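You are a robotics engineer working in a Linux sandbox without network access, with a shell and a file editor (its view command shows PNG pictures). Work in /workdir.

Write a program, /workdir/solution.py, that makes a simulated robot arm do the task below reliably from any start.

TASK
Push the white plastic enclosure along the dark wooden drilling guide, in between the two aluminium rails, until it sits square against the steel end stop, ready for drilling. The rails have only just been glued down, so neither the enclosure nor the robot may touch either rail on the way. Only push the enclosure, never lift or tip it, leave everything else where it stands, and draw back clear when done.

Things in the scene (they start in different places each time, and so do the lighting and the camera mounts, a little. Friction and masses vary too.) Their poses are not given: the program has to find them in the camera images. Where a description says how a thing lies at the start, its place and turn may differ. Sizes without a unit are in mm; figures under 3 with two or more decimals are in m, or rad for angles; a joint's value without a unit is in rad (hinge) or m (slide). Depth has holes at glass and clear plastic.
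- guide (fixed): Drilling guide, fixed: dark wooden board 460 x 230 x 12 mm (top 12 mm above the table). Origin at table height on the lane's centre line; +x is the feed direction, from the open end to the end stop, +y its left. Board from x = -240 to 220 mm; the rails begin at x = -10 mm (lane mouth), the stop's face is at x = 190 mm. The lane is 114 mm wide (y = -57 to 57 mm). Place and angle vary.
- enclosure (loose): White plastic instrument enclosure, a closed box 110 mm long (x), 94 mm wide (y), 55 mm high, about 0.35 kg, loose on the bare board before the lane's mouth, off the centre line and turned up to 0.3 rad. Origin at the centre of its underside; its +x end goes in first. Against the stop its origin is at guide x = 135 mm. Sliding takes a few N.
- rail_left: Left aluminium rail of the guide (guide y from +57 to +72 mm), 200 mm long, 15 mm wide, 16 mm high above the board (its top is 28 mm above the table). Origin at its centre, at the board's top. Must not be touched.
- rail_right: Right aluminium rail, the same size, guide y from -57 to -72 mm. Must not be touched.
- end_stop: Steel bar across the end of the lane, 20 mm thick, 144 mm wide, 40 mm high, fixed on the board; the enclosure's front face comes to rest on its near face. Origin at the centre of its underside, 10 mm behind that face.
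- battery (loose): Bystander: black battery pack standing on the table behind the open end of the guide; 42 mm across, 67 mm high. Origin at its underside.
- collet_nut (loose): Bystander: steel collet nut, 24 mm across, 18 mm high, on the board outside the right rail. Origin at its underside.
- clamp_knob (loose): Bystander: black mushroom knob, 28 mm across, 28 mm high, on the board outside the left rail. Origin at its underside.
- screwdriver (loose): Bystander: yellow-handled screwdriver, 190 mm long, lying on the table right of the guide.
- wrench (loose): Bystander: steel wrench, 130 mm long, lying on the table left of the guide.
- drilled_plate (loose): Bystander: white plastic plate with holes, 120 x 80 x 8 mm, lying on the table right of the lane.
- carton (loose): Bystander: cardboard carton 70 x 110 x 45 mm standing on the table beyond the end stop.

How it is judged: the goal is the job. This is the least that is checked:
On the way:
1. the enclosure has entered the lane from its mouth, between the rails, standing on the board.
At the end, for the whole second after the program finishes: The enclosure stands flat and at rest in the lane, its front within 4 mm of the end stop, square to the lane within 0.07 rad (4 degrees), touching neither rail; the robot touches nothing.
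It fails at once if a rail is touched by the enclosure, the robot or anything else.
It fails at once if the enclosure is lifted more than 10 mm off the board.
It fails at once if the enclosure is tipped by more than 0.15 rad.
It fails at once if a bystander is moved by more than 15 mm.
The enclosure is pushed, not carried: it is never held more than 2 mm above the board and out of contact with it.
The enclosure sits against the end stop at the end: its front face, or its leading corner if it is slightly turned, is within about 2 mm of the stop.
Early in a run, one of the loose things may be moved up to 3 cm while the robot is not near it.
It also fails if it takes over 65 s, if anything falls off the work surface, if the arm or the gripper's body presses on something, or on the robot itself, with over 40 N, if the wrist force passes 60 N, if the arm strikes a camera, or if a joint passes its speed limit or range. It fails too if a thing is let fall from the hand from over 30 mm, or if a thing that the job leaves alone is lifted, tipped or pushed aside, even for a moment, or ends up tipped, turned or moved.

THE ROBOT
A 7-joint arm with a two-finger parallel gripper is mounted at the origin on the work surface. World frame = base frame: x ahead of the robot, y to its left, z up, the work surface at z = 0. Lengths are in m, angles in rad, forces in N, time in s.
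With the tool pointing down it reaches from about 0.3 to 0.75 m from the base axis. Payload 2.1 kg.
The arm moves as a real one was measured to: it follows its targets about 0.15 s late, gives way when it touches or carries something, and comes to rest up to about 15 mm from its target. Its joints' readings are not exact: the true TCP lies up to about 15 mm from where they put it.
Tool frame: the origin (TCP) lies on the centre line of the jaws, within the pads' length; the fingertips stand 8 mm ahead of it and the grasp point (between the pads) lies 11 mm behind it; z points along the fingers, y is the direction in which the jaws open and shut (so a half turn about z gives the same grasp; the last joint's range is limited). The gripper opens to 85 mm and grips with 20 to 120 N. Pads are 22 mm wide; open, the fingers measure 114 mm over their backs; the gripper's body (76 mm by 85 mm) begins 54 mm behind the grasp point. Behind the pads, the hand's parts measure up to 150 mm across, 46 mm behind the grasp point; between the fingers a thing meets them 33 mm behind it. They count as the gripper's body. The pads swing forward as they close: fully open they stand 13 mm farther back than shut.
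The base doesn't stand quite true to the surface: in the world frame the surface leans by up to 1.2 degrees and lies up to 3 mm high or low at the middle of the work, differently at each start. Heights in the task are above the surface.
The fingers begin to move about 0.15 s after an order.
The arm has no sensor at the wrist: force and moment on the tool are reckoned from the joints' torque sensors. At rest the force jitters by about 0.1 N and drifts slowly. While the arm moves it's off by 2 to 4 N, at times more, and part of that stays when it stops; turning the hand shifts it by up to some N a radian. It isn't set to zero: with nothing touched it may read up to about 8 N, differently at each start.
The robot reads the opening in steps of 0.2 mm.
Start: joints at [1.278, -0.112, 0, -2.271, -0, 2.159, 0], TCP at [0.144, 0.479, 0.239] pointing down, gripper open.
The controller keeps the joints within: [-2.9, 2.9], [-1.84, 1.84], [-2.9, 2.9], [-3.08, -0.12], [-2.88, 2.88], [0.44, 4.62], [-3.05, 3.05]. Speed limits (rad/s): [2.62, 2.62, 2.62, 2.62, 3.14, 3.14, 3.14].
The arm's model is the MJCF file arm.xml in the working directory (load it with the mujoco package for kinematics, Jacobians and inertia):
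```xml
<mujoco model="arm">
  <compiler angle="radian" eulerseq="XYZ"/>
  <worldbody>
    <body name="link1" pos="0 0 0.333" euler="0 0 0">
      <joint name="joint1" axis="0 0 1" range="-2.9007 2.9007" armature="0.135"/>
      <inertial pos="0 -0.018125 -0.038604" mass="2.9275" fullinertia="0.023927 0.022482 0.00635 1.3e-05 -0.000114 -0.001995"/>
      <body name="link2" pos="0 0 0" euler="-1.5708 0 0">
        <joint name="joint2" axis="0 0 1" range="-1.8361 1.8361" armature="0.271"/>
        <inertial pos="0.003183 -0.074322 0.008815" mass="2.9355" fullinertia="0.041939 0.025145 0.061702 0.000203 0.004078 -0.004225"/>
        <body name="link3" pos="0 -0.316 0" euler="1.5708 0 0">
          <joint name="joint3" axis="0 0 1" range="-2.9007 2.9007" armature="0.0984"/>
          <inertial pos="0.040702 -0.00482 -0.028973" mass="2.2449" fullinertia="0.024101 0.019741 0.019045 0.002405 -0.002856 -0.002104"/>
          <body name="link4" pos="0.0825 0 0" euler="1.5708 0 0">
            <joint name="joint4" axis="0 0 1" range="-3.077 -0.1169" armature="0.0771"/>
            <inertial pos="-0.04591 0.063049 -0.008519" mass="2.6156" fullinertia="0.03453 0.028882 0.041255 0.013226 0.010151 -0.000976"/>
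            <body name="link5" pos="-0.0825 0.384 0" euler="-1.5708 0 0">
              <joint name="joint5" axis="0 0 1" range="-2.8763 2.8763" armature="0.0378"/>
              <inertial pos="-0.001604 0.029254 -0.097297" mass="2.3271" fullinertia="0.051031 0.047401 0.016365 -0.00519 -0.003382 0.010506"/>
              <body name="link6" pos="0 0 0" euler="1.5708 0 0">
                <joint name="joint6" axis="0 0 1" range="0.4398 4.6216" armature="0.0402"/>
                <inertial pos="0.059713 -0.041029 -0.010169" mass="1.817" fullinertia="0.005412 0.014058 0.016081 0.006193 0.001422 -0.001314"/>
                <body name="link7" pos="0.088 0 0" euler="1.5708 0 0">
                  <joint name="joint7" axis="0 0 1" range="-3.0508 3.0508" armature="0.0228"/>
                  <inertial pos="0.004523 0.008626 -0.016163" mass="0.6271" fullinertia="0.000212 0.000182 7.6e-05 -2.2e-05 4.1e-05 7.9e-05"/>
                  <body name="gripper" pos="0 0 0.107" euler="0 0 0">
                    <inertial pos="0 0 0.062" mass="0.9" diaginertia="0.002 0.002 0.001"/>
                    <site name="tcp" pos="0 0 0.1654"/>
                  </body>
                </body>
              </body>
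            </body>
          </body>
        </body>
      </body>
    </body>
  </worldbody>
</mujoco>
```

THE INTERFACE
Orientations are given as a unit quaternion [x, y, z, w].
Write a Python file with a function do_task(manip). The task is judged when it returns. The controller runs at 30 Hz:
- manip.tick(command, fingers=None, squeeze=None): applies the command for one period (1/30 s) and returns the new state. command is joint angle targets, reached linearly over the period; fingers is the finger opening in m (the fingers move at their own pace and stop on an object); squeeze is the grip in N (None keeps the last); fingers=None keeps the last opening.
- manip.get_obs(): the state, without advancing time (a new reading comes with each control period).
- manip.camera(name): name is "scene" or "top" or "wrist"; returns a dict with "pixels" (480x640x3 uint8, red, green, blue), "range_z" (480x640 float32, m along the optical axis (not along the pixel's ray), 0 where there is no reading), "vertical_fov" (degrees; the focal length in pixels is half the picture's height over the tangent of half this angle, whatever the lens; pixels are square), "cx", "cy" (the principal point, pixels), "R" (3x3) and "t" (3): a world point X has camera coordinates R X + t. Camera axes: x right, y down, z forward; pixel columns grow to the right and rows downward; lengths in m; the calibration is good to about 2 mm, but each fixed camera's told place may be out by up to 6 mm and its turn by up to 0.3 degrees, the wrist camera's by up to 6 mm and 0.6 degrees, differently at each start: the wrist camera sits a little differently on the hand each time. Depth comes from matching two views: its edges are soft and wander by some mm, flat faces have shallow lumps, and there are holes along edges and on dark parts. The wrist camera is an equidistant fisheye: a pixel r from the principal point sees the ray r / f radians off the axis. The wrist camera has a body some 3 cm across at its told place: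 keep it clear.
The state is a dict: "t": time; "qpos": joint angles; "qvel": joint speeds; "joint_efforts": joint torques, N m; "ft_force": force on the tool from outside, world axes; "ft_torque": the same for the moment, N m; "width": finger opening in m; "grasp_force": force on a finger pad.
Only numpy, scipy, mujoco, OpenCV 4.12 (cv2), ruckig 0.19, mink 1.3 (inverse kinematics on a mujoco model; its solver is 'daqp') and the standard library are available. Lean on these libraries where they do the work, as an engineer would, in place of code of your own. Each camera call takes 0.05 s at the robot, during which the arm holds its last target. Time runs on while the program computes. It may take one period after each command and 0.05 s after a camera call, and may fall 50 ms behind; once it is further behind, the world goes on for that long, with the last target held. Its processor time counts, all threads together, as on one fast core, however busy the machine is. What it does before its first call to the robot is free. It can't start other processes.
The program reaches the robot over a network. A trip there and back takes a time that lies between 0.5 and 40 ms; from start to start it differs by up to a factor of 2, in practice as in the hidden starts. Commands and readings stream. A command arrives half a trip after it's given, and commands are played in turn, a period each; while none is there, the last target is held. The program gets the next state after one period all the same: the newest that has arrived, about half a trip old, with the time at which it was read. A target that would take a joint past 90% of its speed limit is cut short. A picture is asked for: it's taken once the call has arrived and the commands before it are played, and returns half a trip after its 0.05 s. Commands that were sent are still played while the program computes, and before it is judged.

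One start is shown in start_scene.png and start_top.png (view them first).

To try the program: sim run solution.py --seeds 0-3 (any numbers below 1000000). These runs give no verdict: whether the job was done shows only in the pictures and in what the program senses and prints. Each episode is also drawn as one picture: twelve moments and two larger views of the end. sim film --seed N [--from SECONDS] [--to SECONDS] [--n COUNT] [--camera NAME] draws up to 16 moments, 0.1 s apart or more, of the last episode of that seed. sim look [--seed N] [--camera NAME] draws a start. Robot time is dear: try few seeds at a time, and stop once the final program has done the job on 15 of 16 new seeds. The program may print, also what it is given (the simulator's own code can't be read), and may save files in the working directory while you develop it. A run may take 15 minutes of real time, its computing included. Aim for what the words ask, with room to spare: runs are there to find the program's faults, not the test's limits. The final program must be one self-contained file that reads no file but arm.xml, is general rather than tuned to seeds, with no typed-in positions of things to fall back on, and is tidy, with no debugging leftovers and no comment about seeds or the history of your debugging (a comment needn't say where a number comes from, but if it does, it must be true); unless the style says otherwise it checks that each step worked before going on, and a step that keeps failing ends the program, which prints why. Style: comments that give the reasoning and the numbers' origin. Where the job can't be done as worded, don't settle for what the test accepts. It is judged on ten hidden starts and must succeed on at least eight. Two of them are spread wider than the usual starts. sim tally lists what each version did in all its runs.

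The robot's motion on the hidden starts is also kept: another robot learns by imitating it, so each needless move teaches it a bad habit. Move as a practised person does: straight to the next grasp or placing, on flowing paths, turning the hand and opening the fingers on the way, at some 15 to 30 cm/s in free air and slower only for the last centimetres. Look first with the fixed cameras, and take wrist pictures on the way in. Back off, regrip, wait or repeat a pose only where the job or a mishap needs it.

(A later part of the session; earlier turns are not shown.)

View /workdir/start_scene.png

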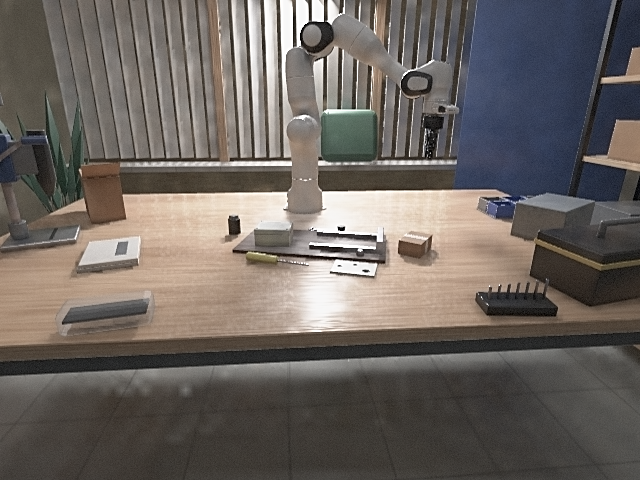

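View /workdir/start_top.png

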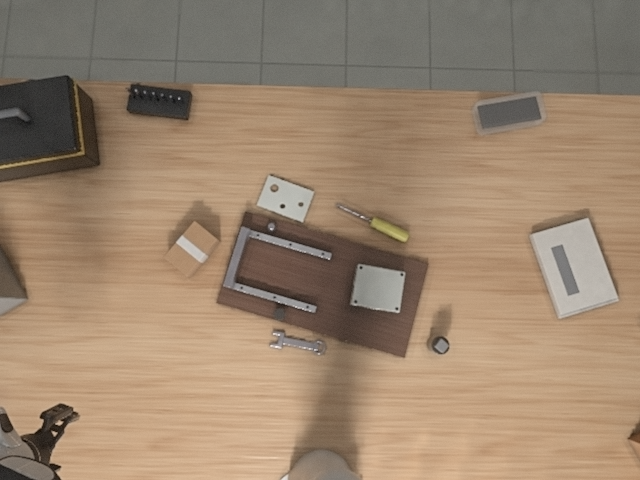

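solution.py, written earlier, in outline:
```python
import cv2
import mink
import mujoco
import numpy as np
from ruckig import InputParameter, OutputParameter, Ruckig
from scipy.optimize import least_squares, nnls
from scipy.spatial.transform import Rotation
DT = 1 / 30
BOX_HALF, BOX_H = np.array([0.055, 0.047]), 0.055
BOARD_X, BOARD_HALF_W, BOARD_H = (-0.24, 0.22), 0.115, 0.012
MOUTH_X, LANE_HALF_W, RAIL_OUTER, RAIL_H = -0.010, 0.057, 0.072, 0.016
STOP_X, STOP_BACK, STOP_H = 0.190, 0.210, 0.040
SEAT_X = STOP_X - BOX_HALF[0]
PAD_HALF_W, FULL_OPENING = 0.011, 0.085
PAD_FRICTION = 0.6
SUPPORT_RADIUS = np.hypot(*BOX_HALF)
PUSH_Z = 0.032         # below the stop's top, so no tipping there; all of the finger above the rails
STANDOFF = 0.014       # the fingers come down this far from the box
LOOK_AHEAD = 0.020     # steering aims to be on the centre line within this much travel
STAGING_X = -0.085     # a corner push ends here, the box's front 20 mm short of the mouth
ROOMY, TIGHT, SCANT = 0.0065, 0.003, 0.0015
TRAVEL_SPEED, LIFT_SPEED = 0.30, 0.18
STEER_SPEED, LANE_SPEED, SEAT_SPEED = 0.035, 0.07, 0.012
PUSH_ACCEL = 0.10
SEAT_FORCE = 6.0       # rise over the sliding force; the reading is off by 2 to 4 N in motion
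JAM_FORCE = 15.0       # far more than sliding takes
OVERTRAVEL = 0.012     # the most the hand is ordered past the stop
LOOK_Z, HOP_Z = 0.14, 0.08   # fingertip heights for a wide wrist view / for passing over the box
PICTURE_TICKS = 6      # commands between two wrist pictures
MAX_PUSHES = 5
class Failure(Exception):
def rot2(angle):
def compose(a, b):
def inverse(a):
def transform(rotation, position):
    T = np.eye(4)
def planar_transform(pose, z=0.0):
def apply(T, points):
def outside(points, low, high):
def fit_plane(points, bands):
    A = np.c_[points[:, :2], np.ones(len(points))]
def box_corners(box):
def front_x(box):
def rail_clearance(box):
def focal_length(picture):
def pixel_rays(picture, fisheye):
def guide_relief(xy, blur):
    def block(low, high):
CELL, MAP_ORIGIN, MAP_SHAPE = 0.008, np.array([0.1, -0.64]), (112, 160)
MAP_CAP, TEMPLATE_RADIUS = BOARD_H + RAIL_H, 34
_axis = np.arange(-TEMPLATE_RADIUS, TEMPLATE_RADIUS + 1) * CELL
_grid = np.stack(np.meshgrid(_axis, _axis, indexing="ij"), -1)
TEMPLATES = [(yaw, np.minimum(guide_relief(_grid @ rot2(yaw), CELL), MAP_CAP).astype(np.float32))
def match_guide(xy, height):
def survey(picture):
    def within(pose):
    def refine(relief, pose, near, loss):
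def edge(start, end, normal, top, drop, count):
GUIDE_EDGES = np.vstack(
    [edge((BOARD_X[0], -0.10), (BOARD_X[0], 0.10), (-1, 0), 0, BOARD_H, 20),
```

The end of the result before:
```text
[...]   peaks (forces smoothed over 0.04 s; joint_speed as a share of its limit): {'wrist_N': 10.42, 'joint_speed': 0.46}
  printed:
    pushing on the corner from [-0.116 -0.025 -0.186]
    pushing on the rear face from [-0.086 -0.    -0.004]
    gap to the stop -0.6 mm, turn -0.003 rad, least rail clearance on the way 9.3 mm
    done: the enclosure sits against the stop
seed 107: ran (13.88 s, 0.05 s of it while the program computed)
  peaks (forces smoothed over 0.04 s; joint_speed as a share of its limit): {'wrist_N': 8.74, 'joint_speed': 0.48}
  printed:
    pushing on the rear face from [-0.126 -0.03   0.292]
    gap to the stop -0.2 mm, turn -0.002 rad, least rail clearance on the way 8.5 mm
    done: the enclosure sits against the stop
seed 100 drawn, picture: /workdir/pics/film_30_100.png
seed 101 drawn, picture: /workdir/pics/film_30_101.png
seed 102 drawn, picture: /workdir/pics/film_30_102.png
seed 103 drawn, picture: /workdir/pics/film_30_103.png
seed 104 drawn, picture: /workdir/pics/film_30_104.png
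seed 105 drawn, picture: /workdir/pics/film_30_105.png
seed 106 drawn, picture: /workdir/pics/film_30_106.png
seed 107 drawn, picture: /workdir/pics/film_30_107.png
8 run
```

```bash
cd /workdir; cat > t6.py <<'E'
import pickle,glob,time,numpy as np,cProfile,pstats
from solution import *
L=pickle.load(open('data/r6416.pkl','rb'))
class M:
    n=0
    def get_obs(s):return L['cmd'][0][1]
    def camera(s,n):return L['pics'][0] if n=='top' else L['pics'][s.k]
m=M();m.k=1;time.sleep(.5)
def T(n,f):
    t,u,w=time.process_time(),time.thread_time(),time.time();r=f();time.sleep(.3);print(n,'cpu %.3f main %.3f'%(time.process_time()-t,time.thread_time()-u));return r
T('survey',lambda:survey(L['pics'][0]));j=T('init',lambda:Job(m));T('fo',lambda:finger_offset(L['pics'][1],j.rays,j.mount));T('choose',j.choose_stance);m.k=5
T('look',j.look);T('look',j.look);T('solve',lambda:j.arm.solve(j.hand,j.arm.joints,2));T('lead',lambda:j.arm.lead(np.zeros(7)))
E
python t6.py; echo; OPENBLAS_NUM_THREADS=1 python t6.py
cat > probe.py <<'E'
import sys,os
pre='numpy' in sys.modules
def do_task(manip): print(pre,{k:v for k,v in os.environ.items() if 'THREAD' in k})
E
sim run probe.py --seeds 0
```

```text
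survey cpu 0.159 main 0.159
init cpu 0.768 main 0.768
fo cpu 0.035 main 0.035
choose cpu 0.009 main 0.009
look cpu 0.033 main 0.033
look cpu 0.026 main 0.026
solve cpu 0.001 main 0.001
lead cpu 0.001 main 0.001

survey cpu 0.131 main 0.131
init cpu 0.153 main 0.153
fo cpu 0.021 main 0.021
choose cpu 0.008 main 0.008
look cpu 0.018 main 0.018
look cpu 0.022 main 0.022
solve cpu 0.002 main 0.002
lead cpu 0.001 main 0.001
seed 0: ran (1.3 s)
  peaks (forces smoothed over 0.04 s; joint_speed as a share of its limit): {'wrist_N': 0.05, 'joint_speed': 0.0}
  printed:
    True {'OPENBLAS_NUM_THREADS': '1', 'OPENCV_FOR_THREADS_NUM': '1', 'OMP_NUM_THREADS': '1'}
1 run
```

```bash
cd /workdir; cat > t7.py <<'E'
import pickle,time,resource,numpy as np
from solution import *
L=pickle.load(open('data/r6416.pkl','rb'))
class M:
    def get_obs(s):return L['cmd'][0][1]
    def camera(s,n):return L['pics'][0] if n=='top' else L['pics'][s.k]
m=M();m.k=1
def T(n,f):
    a=resource.getrusage(0);r=f();b=resource.getrusage(0);print(n,'user %.3f sys %.3f faults %d'%(b.ru_utime-a.ru_utime,b.ru_stime-a.ru_stime,b.ru_minflt-a.ru_minflt),end=' | ');return r
j=T('init',lambda:Job(m));m.k=5
for _ in range(4):T('look',j.look)
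print()
E
for i in 1 2 3 4; do OPENBLAS_NUM_THREADS=1 python t7.py; sleep 8; done; sim tally | tail -4
```

View /workdir/pics/film_30_101.png

```text
init user 0.156 sys 0.136 faults 3943 | look user 0.027 sys 0.000 faults 26 | look user 0.022 sys 0.001 faults 0 | look user 0.021 sys 0.000 faults 0 | look user 0.012 sys 0.000 faults 0 | 
init user 0.160 sys 0.108 faults 3945 | look user 0.024 sys 0.000 faults 26 | look user 0.023 sys 0.000 faults 0 | look user 0.022 sys 0.000 faults 0 | look user 0.014 sys 0.000 faults 0 | 
init user 0.144 sys 0.152 faults 3944 | look user 0.021 sys 0.001 faults 26 | look user 0.020 sys 0.000 faults 0 | look user 0.021 sys 0.000 faults 0 | look user 0.016 sys 0.000 faults 0 | 
init user 0.142 sys 0.012 faults 3944 | look user 0.024 sys 0.000 faults 26 | look user 0.023 sys 0.000 faults 0 | look user 0.021 sys 0.000 faults 0 | look user 0.014 sys 0.000 faults 0 | 
version 6, devl.py: 2 runs, on seeds 12-13; peak wrist force 12 N, highest fall 0 mm, largest shift of a thing to be left alone 0 mm
version 7, devp.py: 3 runs, on seeds 0-1,5; peak wrist force 12 N, highest fall 0 mm, largest shift of a thing to be left alone 0 mm
version 8, solution.py as it stands: 8 runs, on seeds 100-107; peak wrist force 13 N, highest fall 0 mm, largest shift of a thing to be left alone 0 mm
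version 9, probe.py: 1 runs, on seeds 0; peak wrist force 0 N, highest fall 0 mm, largest shift of a thing to be left alone 0 mm
```

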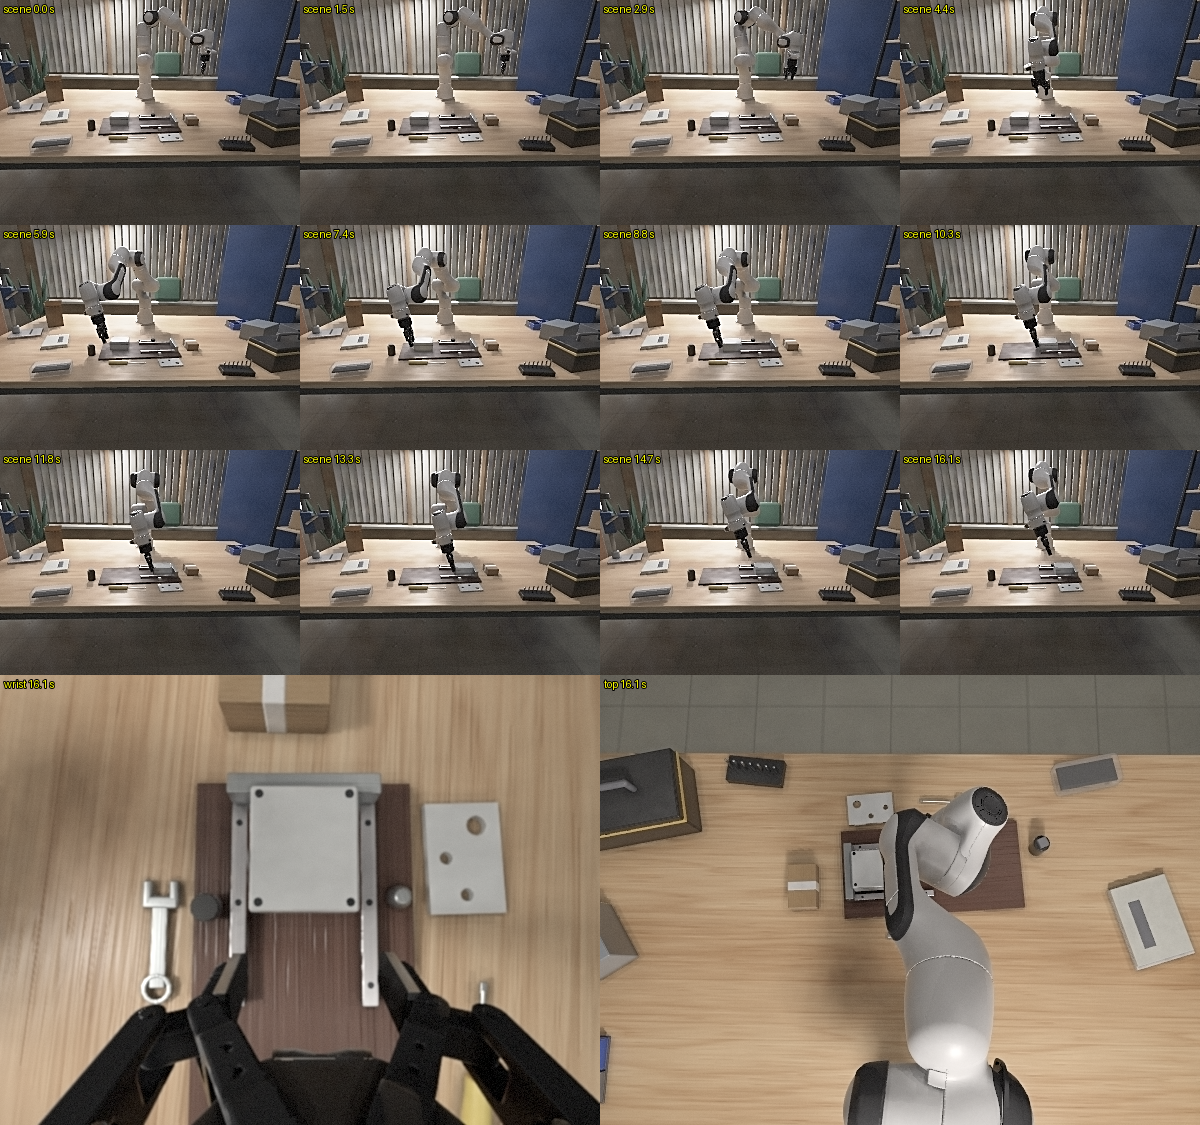

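```bash
cd /workdir; sim run solution.py --seeds 108-115; sim tally; python - <<'E'
import cv2,glob,numpy as np
ims=[]
for s in range(100,116):
    im=cv2.imread(sorted(glob.glob(f'pics/film_*_{s}.png'))[-1])[675:,:600];im=cv2.resize(im,(440,330));ims.append(cv2.putText(im,str(s),(380,20),0,.7,(0,0,255),2))
cv2.imwrite('a.png',np.vstack([np.hstack(ims[i:i+4]) for i in range(0,16,4)]))
E
```

View /workdir/a.png

```bash
cd /workdir; sed -n '/^class Job/,$p' solution.py; grep -n -i "seed\|pickle\|open(" solution.py
```

```text
seed 108: ran (14.27 s, 0.15 s of it while the program computed)
  peaks (forces smoothed over 0.04 s; joint_speed as a share of its limit): {'wrist_N': 11.28, 'joint_speed': 0.41}
  printed:
    pushing on the rear face from [-0.131 -0.03   0.233]
    gap to the stop -0.6 mm, turn 0.003 rad, least rail clearance on the way 9.3 mm
    done: the enclosure sits against the stop
seed 109: ran (13.74 s, 0.12 s of it while the program computed)
  peaks (forces smoothed over 0.04 s; joint_speed as a share of its limit): {'wrist_N': 11.98, 'joint_speed': 0.35}
  printed:
    pushing on the rear face from [-0.124 -0.021 -0.002]
    gap to the stop -0.5 mm, turn -0.003 rad, least rail clearance on the way 8.9 mm
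    done: the enclosure sits against the stop
seed 110: ran (13.49 s, 0.11 s of it while the program computed)
  peaks (forces smoothed over 0.04 s; joint_speed as a share of its limit): {'wrist_N': 10.63, 'joint_speed': 0.32}
  printed:
    pushing on the rear face from [-0.131  0.026  0.122]
    gap to the stop -0.2 mm, turn 0.002 rad, least rail clearance on the way 6.5 mm
    done: the enclosure sits against the stop
seed 111: ran (13.59 s, 0.12 s of it while the program computed)
  peaks (forces smoothed over 0.04 s; joint_speed as a share of its limit): {'wrist_N': 10.18, 'joint_speed': 0.36}
  printed:
    pushing on the rear face from [-0.121 -0.027  0.277]
    gap to the stop -1.1 mm, turn -0.008 rad, least rail clearance on the way 8.8 mm
    done: the enclosure sits against the stop
seed 112: ran (13.75 s)
  peaks (forces smoothed over 0.04 s; joint_speed as a share of its limit): {'wrist_N': 12.63, 'joint_speed': 0.34}
  printed:
    pushing on the rear face from [-0.133  0.    -0.138]
    gap to the stop -0.5 mm, turn -0.000 rad, least rail clearance on the way 8.2 mm
    done: the enclosure sits against the stop
seed 113: ran (14.17 s, 0.1 s of it while the program computed)
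  peaks (forces smoothed over 0.04 s; joint_speed as a share of its limit): {'wrist_N': 10.46, 'joint_speed': 0.37}
  printed:
    pushing on the rear face from [-0.126  0.035 -0.196]
    gap to the stop -1.1 mm, turn -0.006 rad, least rail clearance on the way 8.6 mm
    done: the enclosure sits against the stop
seed 114: ran (14.22 s, 0.07 s of it while the program computed)
  peaks (forces smoothed over 0.04 s; joint_speed as a share of its limit): {'wrist_N': 9.27, 'joint_speed': 0.56}
  printed:
    pushing on the rear face from [-0.122  0.01   0.007]
    gap to the stop -0.9 mm, turn -0.005 rad, least rail clearance on the way 8.7 mm
    done: the enclosure sits against the stop
seed 115: ran (13.94 s, 0.08 s of it while the program computed)
  peaks (forces smoothed over 0.04 s; joint_speed as a share of its limit): {'wrist_N': 10.96, 'joint_speed': 0.32}
  printed:
    pushing on the rear face from [-0.136 -0.027 -0.05 ]
    gap to the stop -0.2 mm, turn -0.005 rad, least rail clearance on the way 8.7 mm
    done: the enclosure sits against the stop
seed 108 drawn, picture: /workdir/pics/film_39_108.png
seed 109 drawn, picture: /workdir/pics/film_39_109.png
seed 110 drawn, picture: /workdir/pics/film_39_110.png
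seed 111 drawn, picture: /workdir/pics/film_39_111.png
seed 112 drawn, picture: /workdir/pics/film_39_112.png
seed 113 drawn, picture: /workdir/pics/film_39_113.png
seed 114 drawn, picture: /workdir/pics/film_39_114.png
seed 115 drawn, picture: /workdir/pics/film_39_115.png
8 run
version 1, grab.py: 4 runs, on seeds 0-3; peak wrist force 0 N, highest fall 0 mm, largest shift of a thing to be left alone 0 mm
version 2, exp1.py: 2 runs, on seeds 0-1; peak wrist force 5 N, highest fall 0 mm, largest shift of a thing to be left alone 0 mm
version 3, dev.py: 3 runs, on seeds 0-2; peak wrist force 13 N, highest fall 0 mm, largest shift of a thing to be left alone 0 mm
version 4, dev.py: 4 runs, on seeds 4-7; peak wrist force 14 N, highest fall 0 mm, largest shift of a thing to be left alone 0 mm
version 5, devs.py: 4 runs, on seeds 8-11; peak wrist force 12 N, highest fall 0 mm, largest shift of a thing to be left alone 0 mm
version 6, devl.py: 2 runs, on seeds 12-13; peak wrist force 12 N, highest fall 0 mm, largest shift of a thing to be left alone 0 mm
version 7, devp.py: 3 runs, on seeds 0-1,5; peak wrist force 12 N, highest fall 0 mm, largest shift of a thing to be left alone 0 mm
version 8, solution.py as it stands: 16 runs, on seeds 100-115; peak wrist force 13 N, highest fall 0 mm, largest shift of a thing to be left alone 0 mm
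version 9, probe.py: 1 runs, on seeds 0; peak wrist force 0 N, highest fall 0 mm, largest shift of a thing to be left alone 0 mm
```

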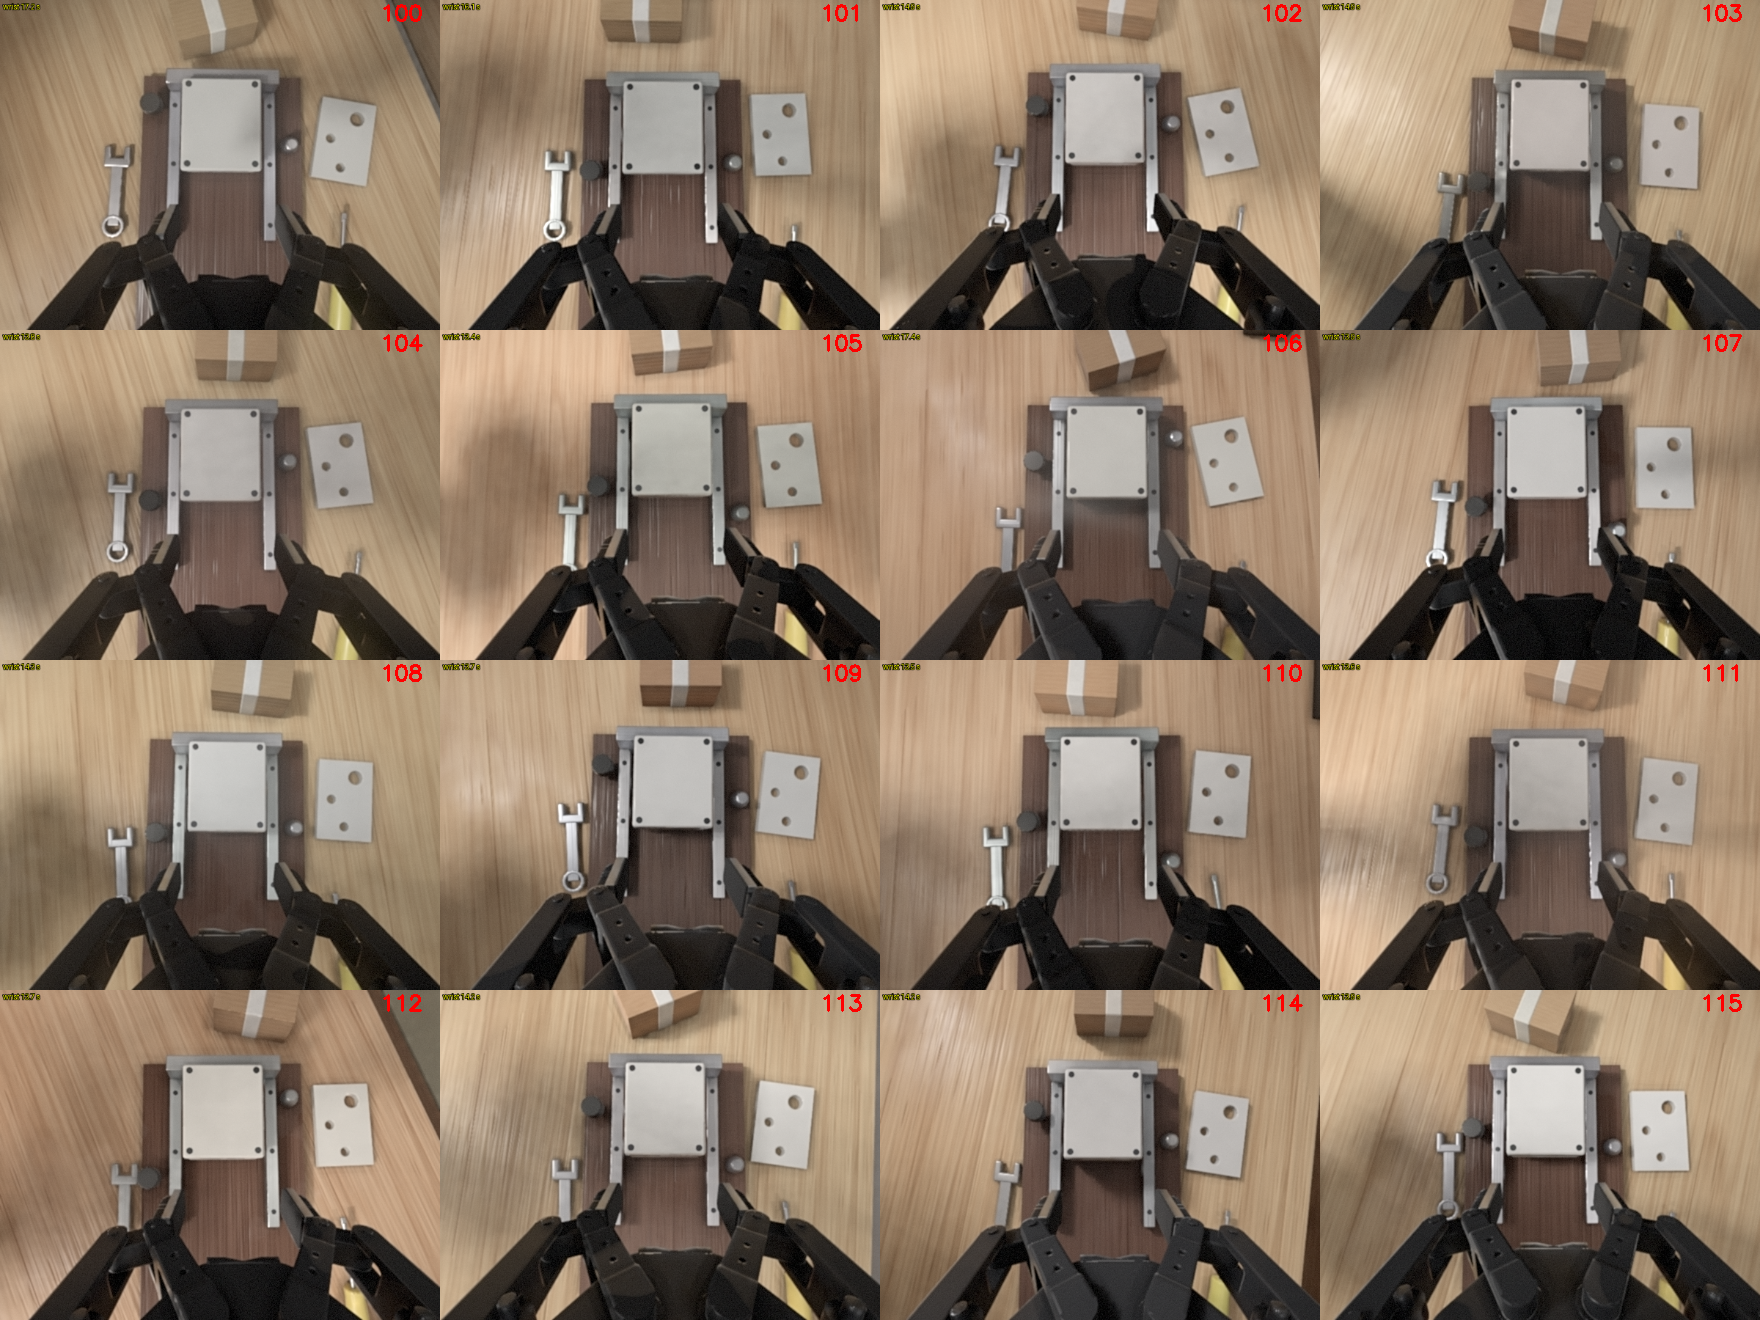

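```text
class Job:
    def __init__(self, manip):
        self.manip = manip
        self.arm = arm = Arm(manip)
        guide, board_z, self.box = survey(manip.camera("top"))
        arm.frame = self.frame = planar_transform(guide, board_z)

        # The arm is still at rest, so the camera's told pose gives its mount on the tool.
        picture = manip.camera("wrist")
        tool = arm.tool_pose(arm.joints)
        self.rays = pixel_rays(picture, fisheye=True)
        self.mount = np.linalg.inv(transform(picture["R"], picture["t"]) @ tool)
        arm.tip_offset = finger_offset(picture, self.rays, self.mount)
        arm.state = manip.get_obs()

        # Yaw is counted in whole turns too, such that yaw 0 lies within the last joint's range.
        tool = np.linalg.inv(self.frame) @ tool
        self.hand = np.r_[arm.hand_from_tool(tool), 0, apply(tool, arm.tip())[2]]
        bearing = np.arctan2(guide[1], guide[0])
        unwound = arm.joints[0] + np.pi - arm.joints[6] - bearing - (guide[2] - bearing) % (2 * np.pi)
        self.hand[2] += 2 * np.pi * np.round((unwound - self.hand[2]) / (2 * np.pi))
        self.velocity = np.zeros(5)
        self.height = Glide(self.hand[4:], [0], [LIFT_SPEED], [0.6])
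        self.grip = None          # the hand's planar pose in the box's frame, as last seen
        self.sightings = 0
        self.closest = np.inf     # the least rail clearance seen
        self.ticks_since_picture = 0

    # ---- one control period

    def periods(self, looking):
        """How many periods of the path the next command is to cover.

        A picture holds the arm's target for about two periods. The commands before and after
        it each make up one, so that the lagging arm runs on evenly.
        """
        due = looking and self.ticks_since_picture >= PICTURE_TICKS - 1
        return 2 if due or (self.ticks_since_picture == 0 and self.velocity.any()) else 1

    def command(self, hand, periods, opening):
        arm = self.arm
        arm.opening += np.clip(opening - arm.opening, -0.03 * DT, 0.03 * DT)
        # Ease onto the guide's newest measured pose, lest the hand jump.
        used, measured = mink.SE3.from_matrix(arm.frame), mink.SE3.from_matrix(self.frame)
        arm.frame = used.interpolate(measured, 0.15).as_matrix()
        self.velocity, self.hand = (hand - self.hand) / (periods * DT), hand
        arm.follow(hand, periods)
        self.ticks_since_picture += 1

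    def picture_due(self):
        return self.ticks_since_picture >= PICTURE_TICKS

    def look(self):
        """Measure guide, box and hand with the wrist camera; False if it doesn't show them."""
        self.ticks_since_picture = 0
        view = WristView(self.manip.camera("wrist"), self.rays, self.frame)
        # At first the errors of both cameras and of the arm may add up to some 30 mm. That takes
        # two wide searches: the rails' narrow ends are found only once the sides are in place.
        # Later the box hides those ends, and the place along the lane carries over.
        reaches = (0.04, 0.035, 0.008) if self.sightings < 3 else (0.012, 0.005)
        if not view.find_guide(reaches, ends_needed=0 if self.sightings else 4):
            return False
        box = view.find_box()
        if box is None:
            return False
        self.frame, self.box = view.frame, box
        tool = view.camera_pose() @ np.linalg.inv(self.mount)
        self.grip = compose(inverse(box), self.arm.hand_from_tool(tool))
        self.sightings += 1
        self.closest = min(self.closest, rail_clearance(box))
        return True

    def resistance(self):
        """The force on the hand against the feed direction, with the reading's unknown bias."""
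        return -self.arm.state["ft_force"] @ self.frame[:3, 0]

    # ---- planning

    def prospect(self, stance):
        """Rail clearance to be expected from a stance and the rear push that follows it."""
        clearance, box = stance.forecast(self.box)
        return min(clearance, REAR_STANCES[0].forecast(box)[0]) if stance.side else clearance

    def choose_stance(self):
        """The first reachable stance with room to spare, or else the one with the most room."""
        def reachable(stance):
            return self.arm.reaches(stance.pose(self.box, STANDOFF))

        # The battery stands somewhere behind the board, so lean less rather than overhang its end.
        rears = [stance for stance in REAR_STANCES
                 if stance.lean < 0.2 or stance.heel_x(self.box) > BOARD_X[0]]
        rear = next(filter(reachable, rears), None)
        options = [rear] if rear else []
        if front_x(self.box) < MOUTH_X:
            outer_side = np.sign(self.box[1] + BOX_HALF[0] * self.box[2])
            options += [stance for stance in CORNER_STANCES if stance.side == outer_side]
        best, best_clearance = None, SCANT
        for stance in options:
            clearance = self.prospect(stance)
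            if clearance > best_clearance and (stance is rear or reachable(stance)):
                best, best_clearance = stance, clearance
                if clearance > ROOMY:
                    break
        if best is None:
            raise Failure(f"no push within reach clears the rails from {np.round(self.box, 3)}")
        return best

    # ---- motions

    def level_glide(self, target):
        """A generator for the hand's x, y, yaw and lean, from its present motion."""
        way = abs(target[:2] - self.hand[:2]) + 0.1
        return Glide(self.hand[:4], self.velocity[:4],
                     [*(TRAVEL_SPEED * way / np.linalg.norm(way)), 1.3, 0.6], [0.5, 0.5, 3.0, 2.0])

    def approach(self, cruise_z):
        """Fly to a stance and come down into it, correcting by wrist pictures on the way."""
        stance, planned_for = self.choose_stance(), self.box
        level = self.level_glide(stance.pose(self.box))
        seen = misses = 0
        while True:
            target = stance.pose(self.box, STANDOFF)
            off = abs(target - self.hand)
            distance = np.hypot(*off[:2])
            looking = distance < 0.14 and off[2] < 1.3
            periods = self.periods(looking)
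            # The fingers may pass the height of the box's top only once they are beside it.
            in_place = distance < 0.005 and off[2] < 0.06
            in_time = level.time_left < (self.hand[4] - BOX_H) / LIFT_SPEED + 0.1
            if seen and in_place and off[4] < 0.008:
                return stance
            glide_slope = cruise_z + 0.12 * max(distance - 0.14, 0)
            z = PUSH_Z if seen and (in_place or in_time) else glide_slope
            self.command(np.r_[level.advance(target[:4], periods), self.height.advance([z], periods)],
                         periods, stance.opening)
            if not (looking and self.picture_due()):
                continue
            if self.look():
                seen += 1
                # The box may have been moved since the stance was chosen.
                moved = np.linalg.norm((self.box - planned_for) * [1, 1, BOX_HALF[0]])
                if moved > 0.004 and self.hand[4] > HOP_Z - 0.005:
                    planned_for = self.box
                    if moved > 0.012 or self.prospect(stance) < ROOMY - 0.001:
                        stance = self.choose_stance()
            elif (misses := misses + 1) > 15:
                raise Failure("the wrist camera doesn't find the enclosure and the guide")

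    def push(self, stance):
        """Close in and steer the box; True if it has met the stop, False for a new stance."""
        lean = self.hand[3]
        # `box` is where the box will be once the arm has caught up with its target.
        box = self.box
        grip = compose(inverse(box), self.hand[:3])
        speed, touching, misses = 0.0, False, 0
        free_force, forces = self.resistance(), []
        least_clearance = min(TIGHT, stance.forecast(box)[0] / 2)
        while True:
            periods = self.periods(looking=True)
            dt = periods * DT
            direction, length = stance.steer(box)
            if stance.side:
                if touching and length < 0.002:
                    return False
                limit = min(STEER_SPEED, 3 * length + 0.005)
            else:
                # Slow until the front is through the mouth, and for the last few mm.
                braking = np.sqrt(SEAT_SPEED ** 2 + PUSH_ACCEL * max(SEAT_X - 0.004 - box[0], 0))
                limit = min(braking, LANE_SPEED if front_x(box) > MOUTH_X + 0.015 else STEER_SPEED)
            speed = min(limit, speed + 2 * PUSH_ACCEL * dt)

            if touching:
                box = box + direction * speed * dt
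            else:
                gap = stance.hand - grip
                distance = np.linalg.norm(gap * [1, 1, BOX_HALF[0]])
                touching = distance <= speed * dt
                grip = grip + gap * (1 if touching else speed * dt / distance)
            lean += 0.2 * (stance.lean - lean)
            self.command(np.r_[compose(box, grip), lean, self.height.advance([PUSH_Z], periods)],
                         periods, stance.opening)

            forces.append(self.resistance())
            if box[0] > SEAT_X - 0.005:
                if np.mean(forces[-2:]) > np.median(forces[-45:]) + SEAT_FORCE or box[0] > SEAT_X + OVERTRAVEL:
                    return True
            elif np.mean(forces[-3:]) > free_force + JAM_FORCE:
                raise Failure("something blocks the push")

            if not self.picture_due():
                continue
            if not self.look():
                if (misses := misses + 1) > 2:
                    return False
                continue
            misses = 0
            if touching and self.grip[0] > stance.hand[0] - 0.008:
                # Take up any slip of the box on the fingers, leaving the hand's target as it is.
                grip = grip + 0.6 * (self.grip - grip)
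                box = compose(self.hand[:3], inverse(grip))
            if rail_clearance(self.box) < least_clearance / 2:
                return False
            if front_x(box) < MOUTH_X and stance.forecast(box)[0] < least_clearance:
                return False

    def withdraw(self, z, finish):
        """Back off the box and rise to z; stop there if `finish`, else leave once above the box."""
        # The full lean brings the stop into the wrist camera's view.
        back, lean = (0.04, REAR_STANCES[0].lean) if finish else (0.02, self.hand[3])
        target = np.r_[compose(self.hand[:3], np.array([-back, 0, 0])), lean, z]
        level = self.level_glide(target)
        start = self.arm.tool_pose(self.arm.state["qpos"])[:3, 3]
        for tick in range(90):
            # Rising while the pads still touch would lift the box's rear.
            moved = self.arm.tool_pose(self.arm.state["qpos"])[:3, 3] - start
            free = np.linalg.norm(moved[:2]) > 0.004 or tick > 20
            self.command(np.r_[level.advance(target[:4], 1), self.height.advance([z if free else PUSH_Z], 1)],
                         1, self.arm.opening)
            if self.hand[4] > (z - 0.001 if finish else BOX_H + 0.012):
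                return

    def seated(self):
        """Whether the last picture shows the box square against the stop and clear of the rails."""
        gap = STOP_X - front_x(self.box)
        print(f"gap to the stop {gap * 1e3:.1f} mm, turn {self.box[2]:.3f} rad, "
              f"least rail clearance on the way {self.closest * 1e3:.1f} mm")
        # Half of the 2 mm and 0.07 rad allowed; the rest is for the measurement's error.
        return gap < 0.001 and abs(self.box[2]) < 0.035 and rail_clearance(self.box) > 0.001

    def run(self):
        cruise_z = LOOK_Z
        for _ in range(MAX_PUSHES):
            stance = self.approach(cruise_z)
            print(f"pushing on the {'corner' if stance.side else 'rear face'} from {np.round(self.box, 3)}")
            try:
                at_stop = self.push(stance)
            except Failure:
                self.withdraw(LOOK_Z, finish=True)
                raise
            self.withdraw(LOOK_Z if at_stop else HOP_Z, finish=at_stop)
            if not any(self.look() for _ in range(3)):
                raise Failure("the wrist camera doesn't show where the push left the enclosure")
            if at_stop and self.seated():
                return
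            cruise_z = HOP_Z
        raise Failure(f"the enclosure isn't seated after {MAX_PUSHES} pushes")


def do_task(manip):
    try:
        Job(manip).run()
        print("done: the enclosure sits against the stop")
    except Failure as reason:
        print("giving up:", reason)
```

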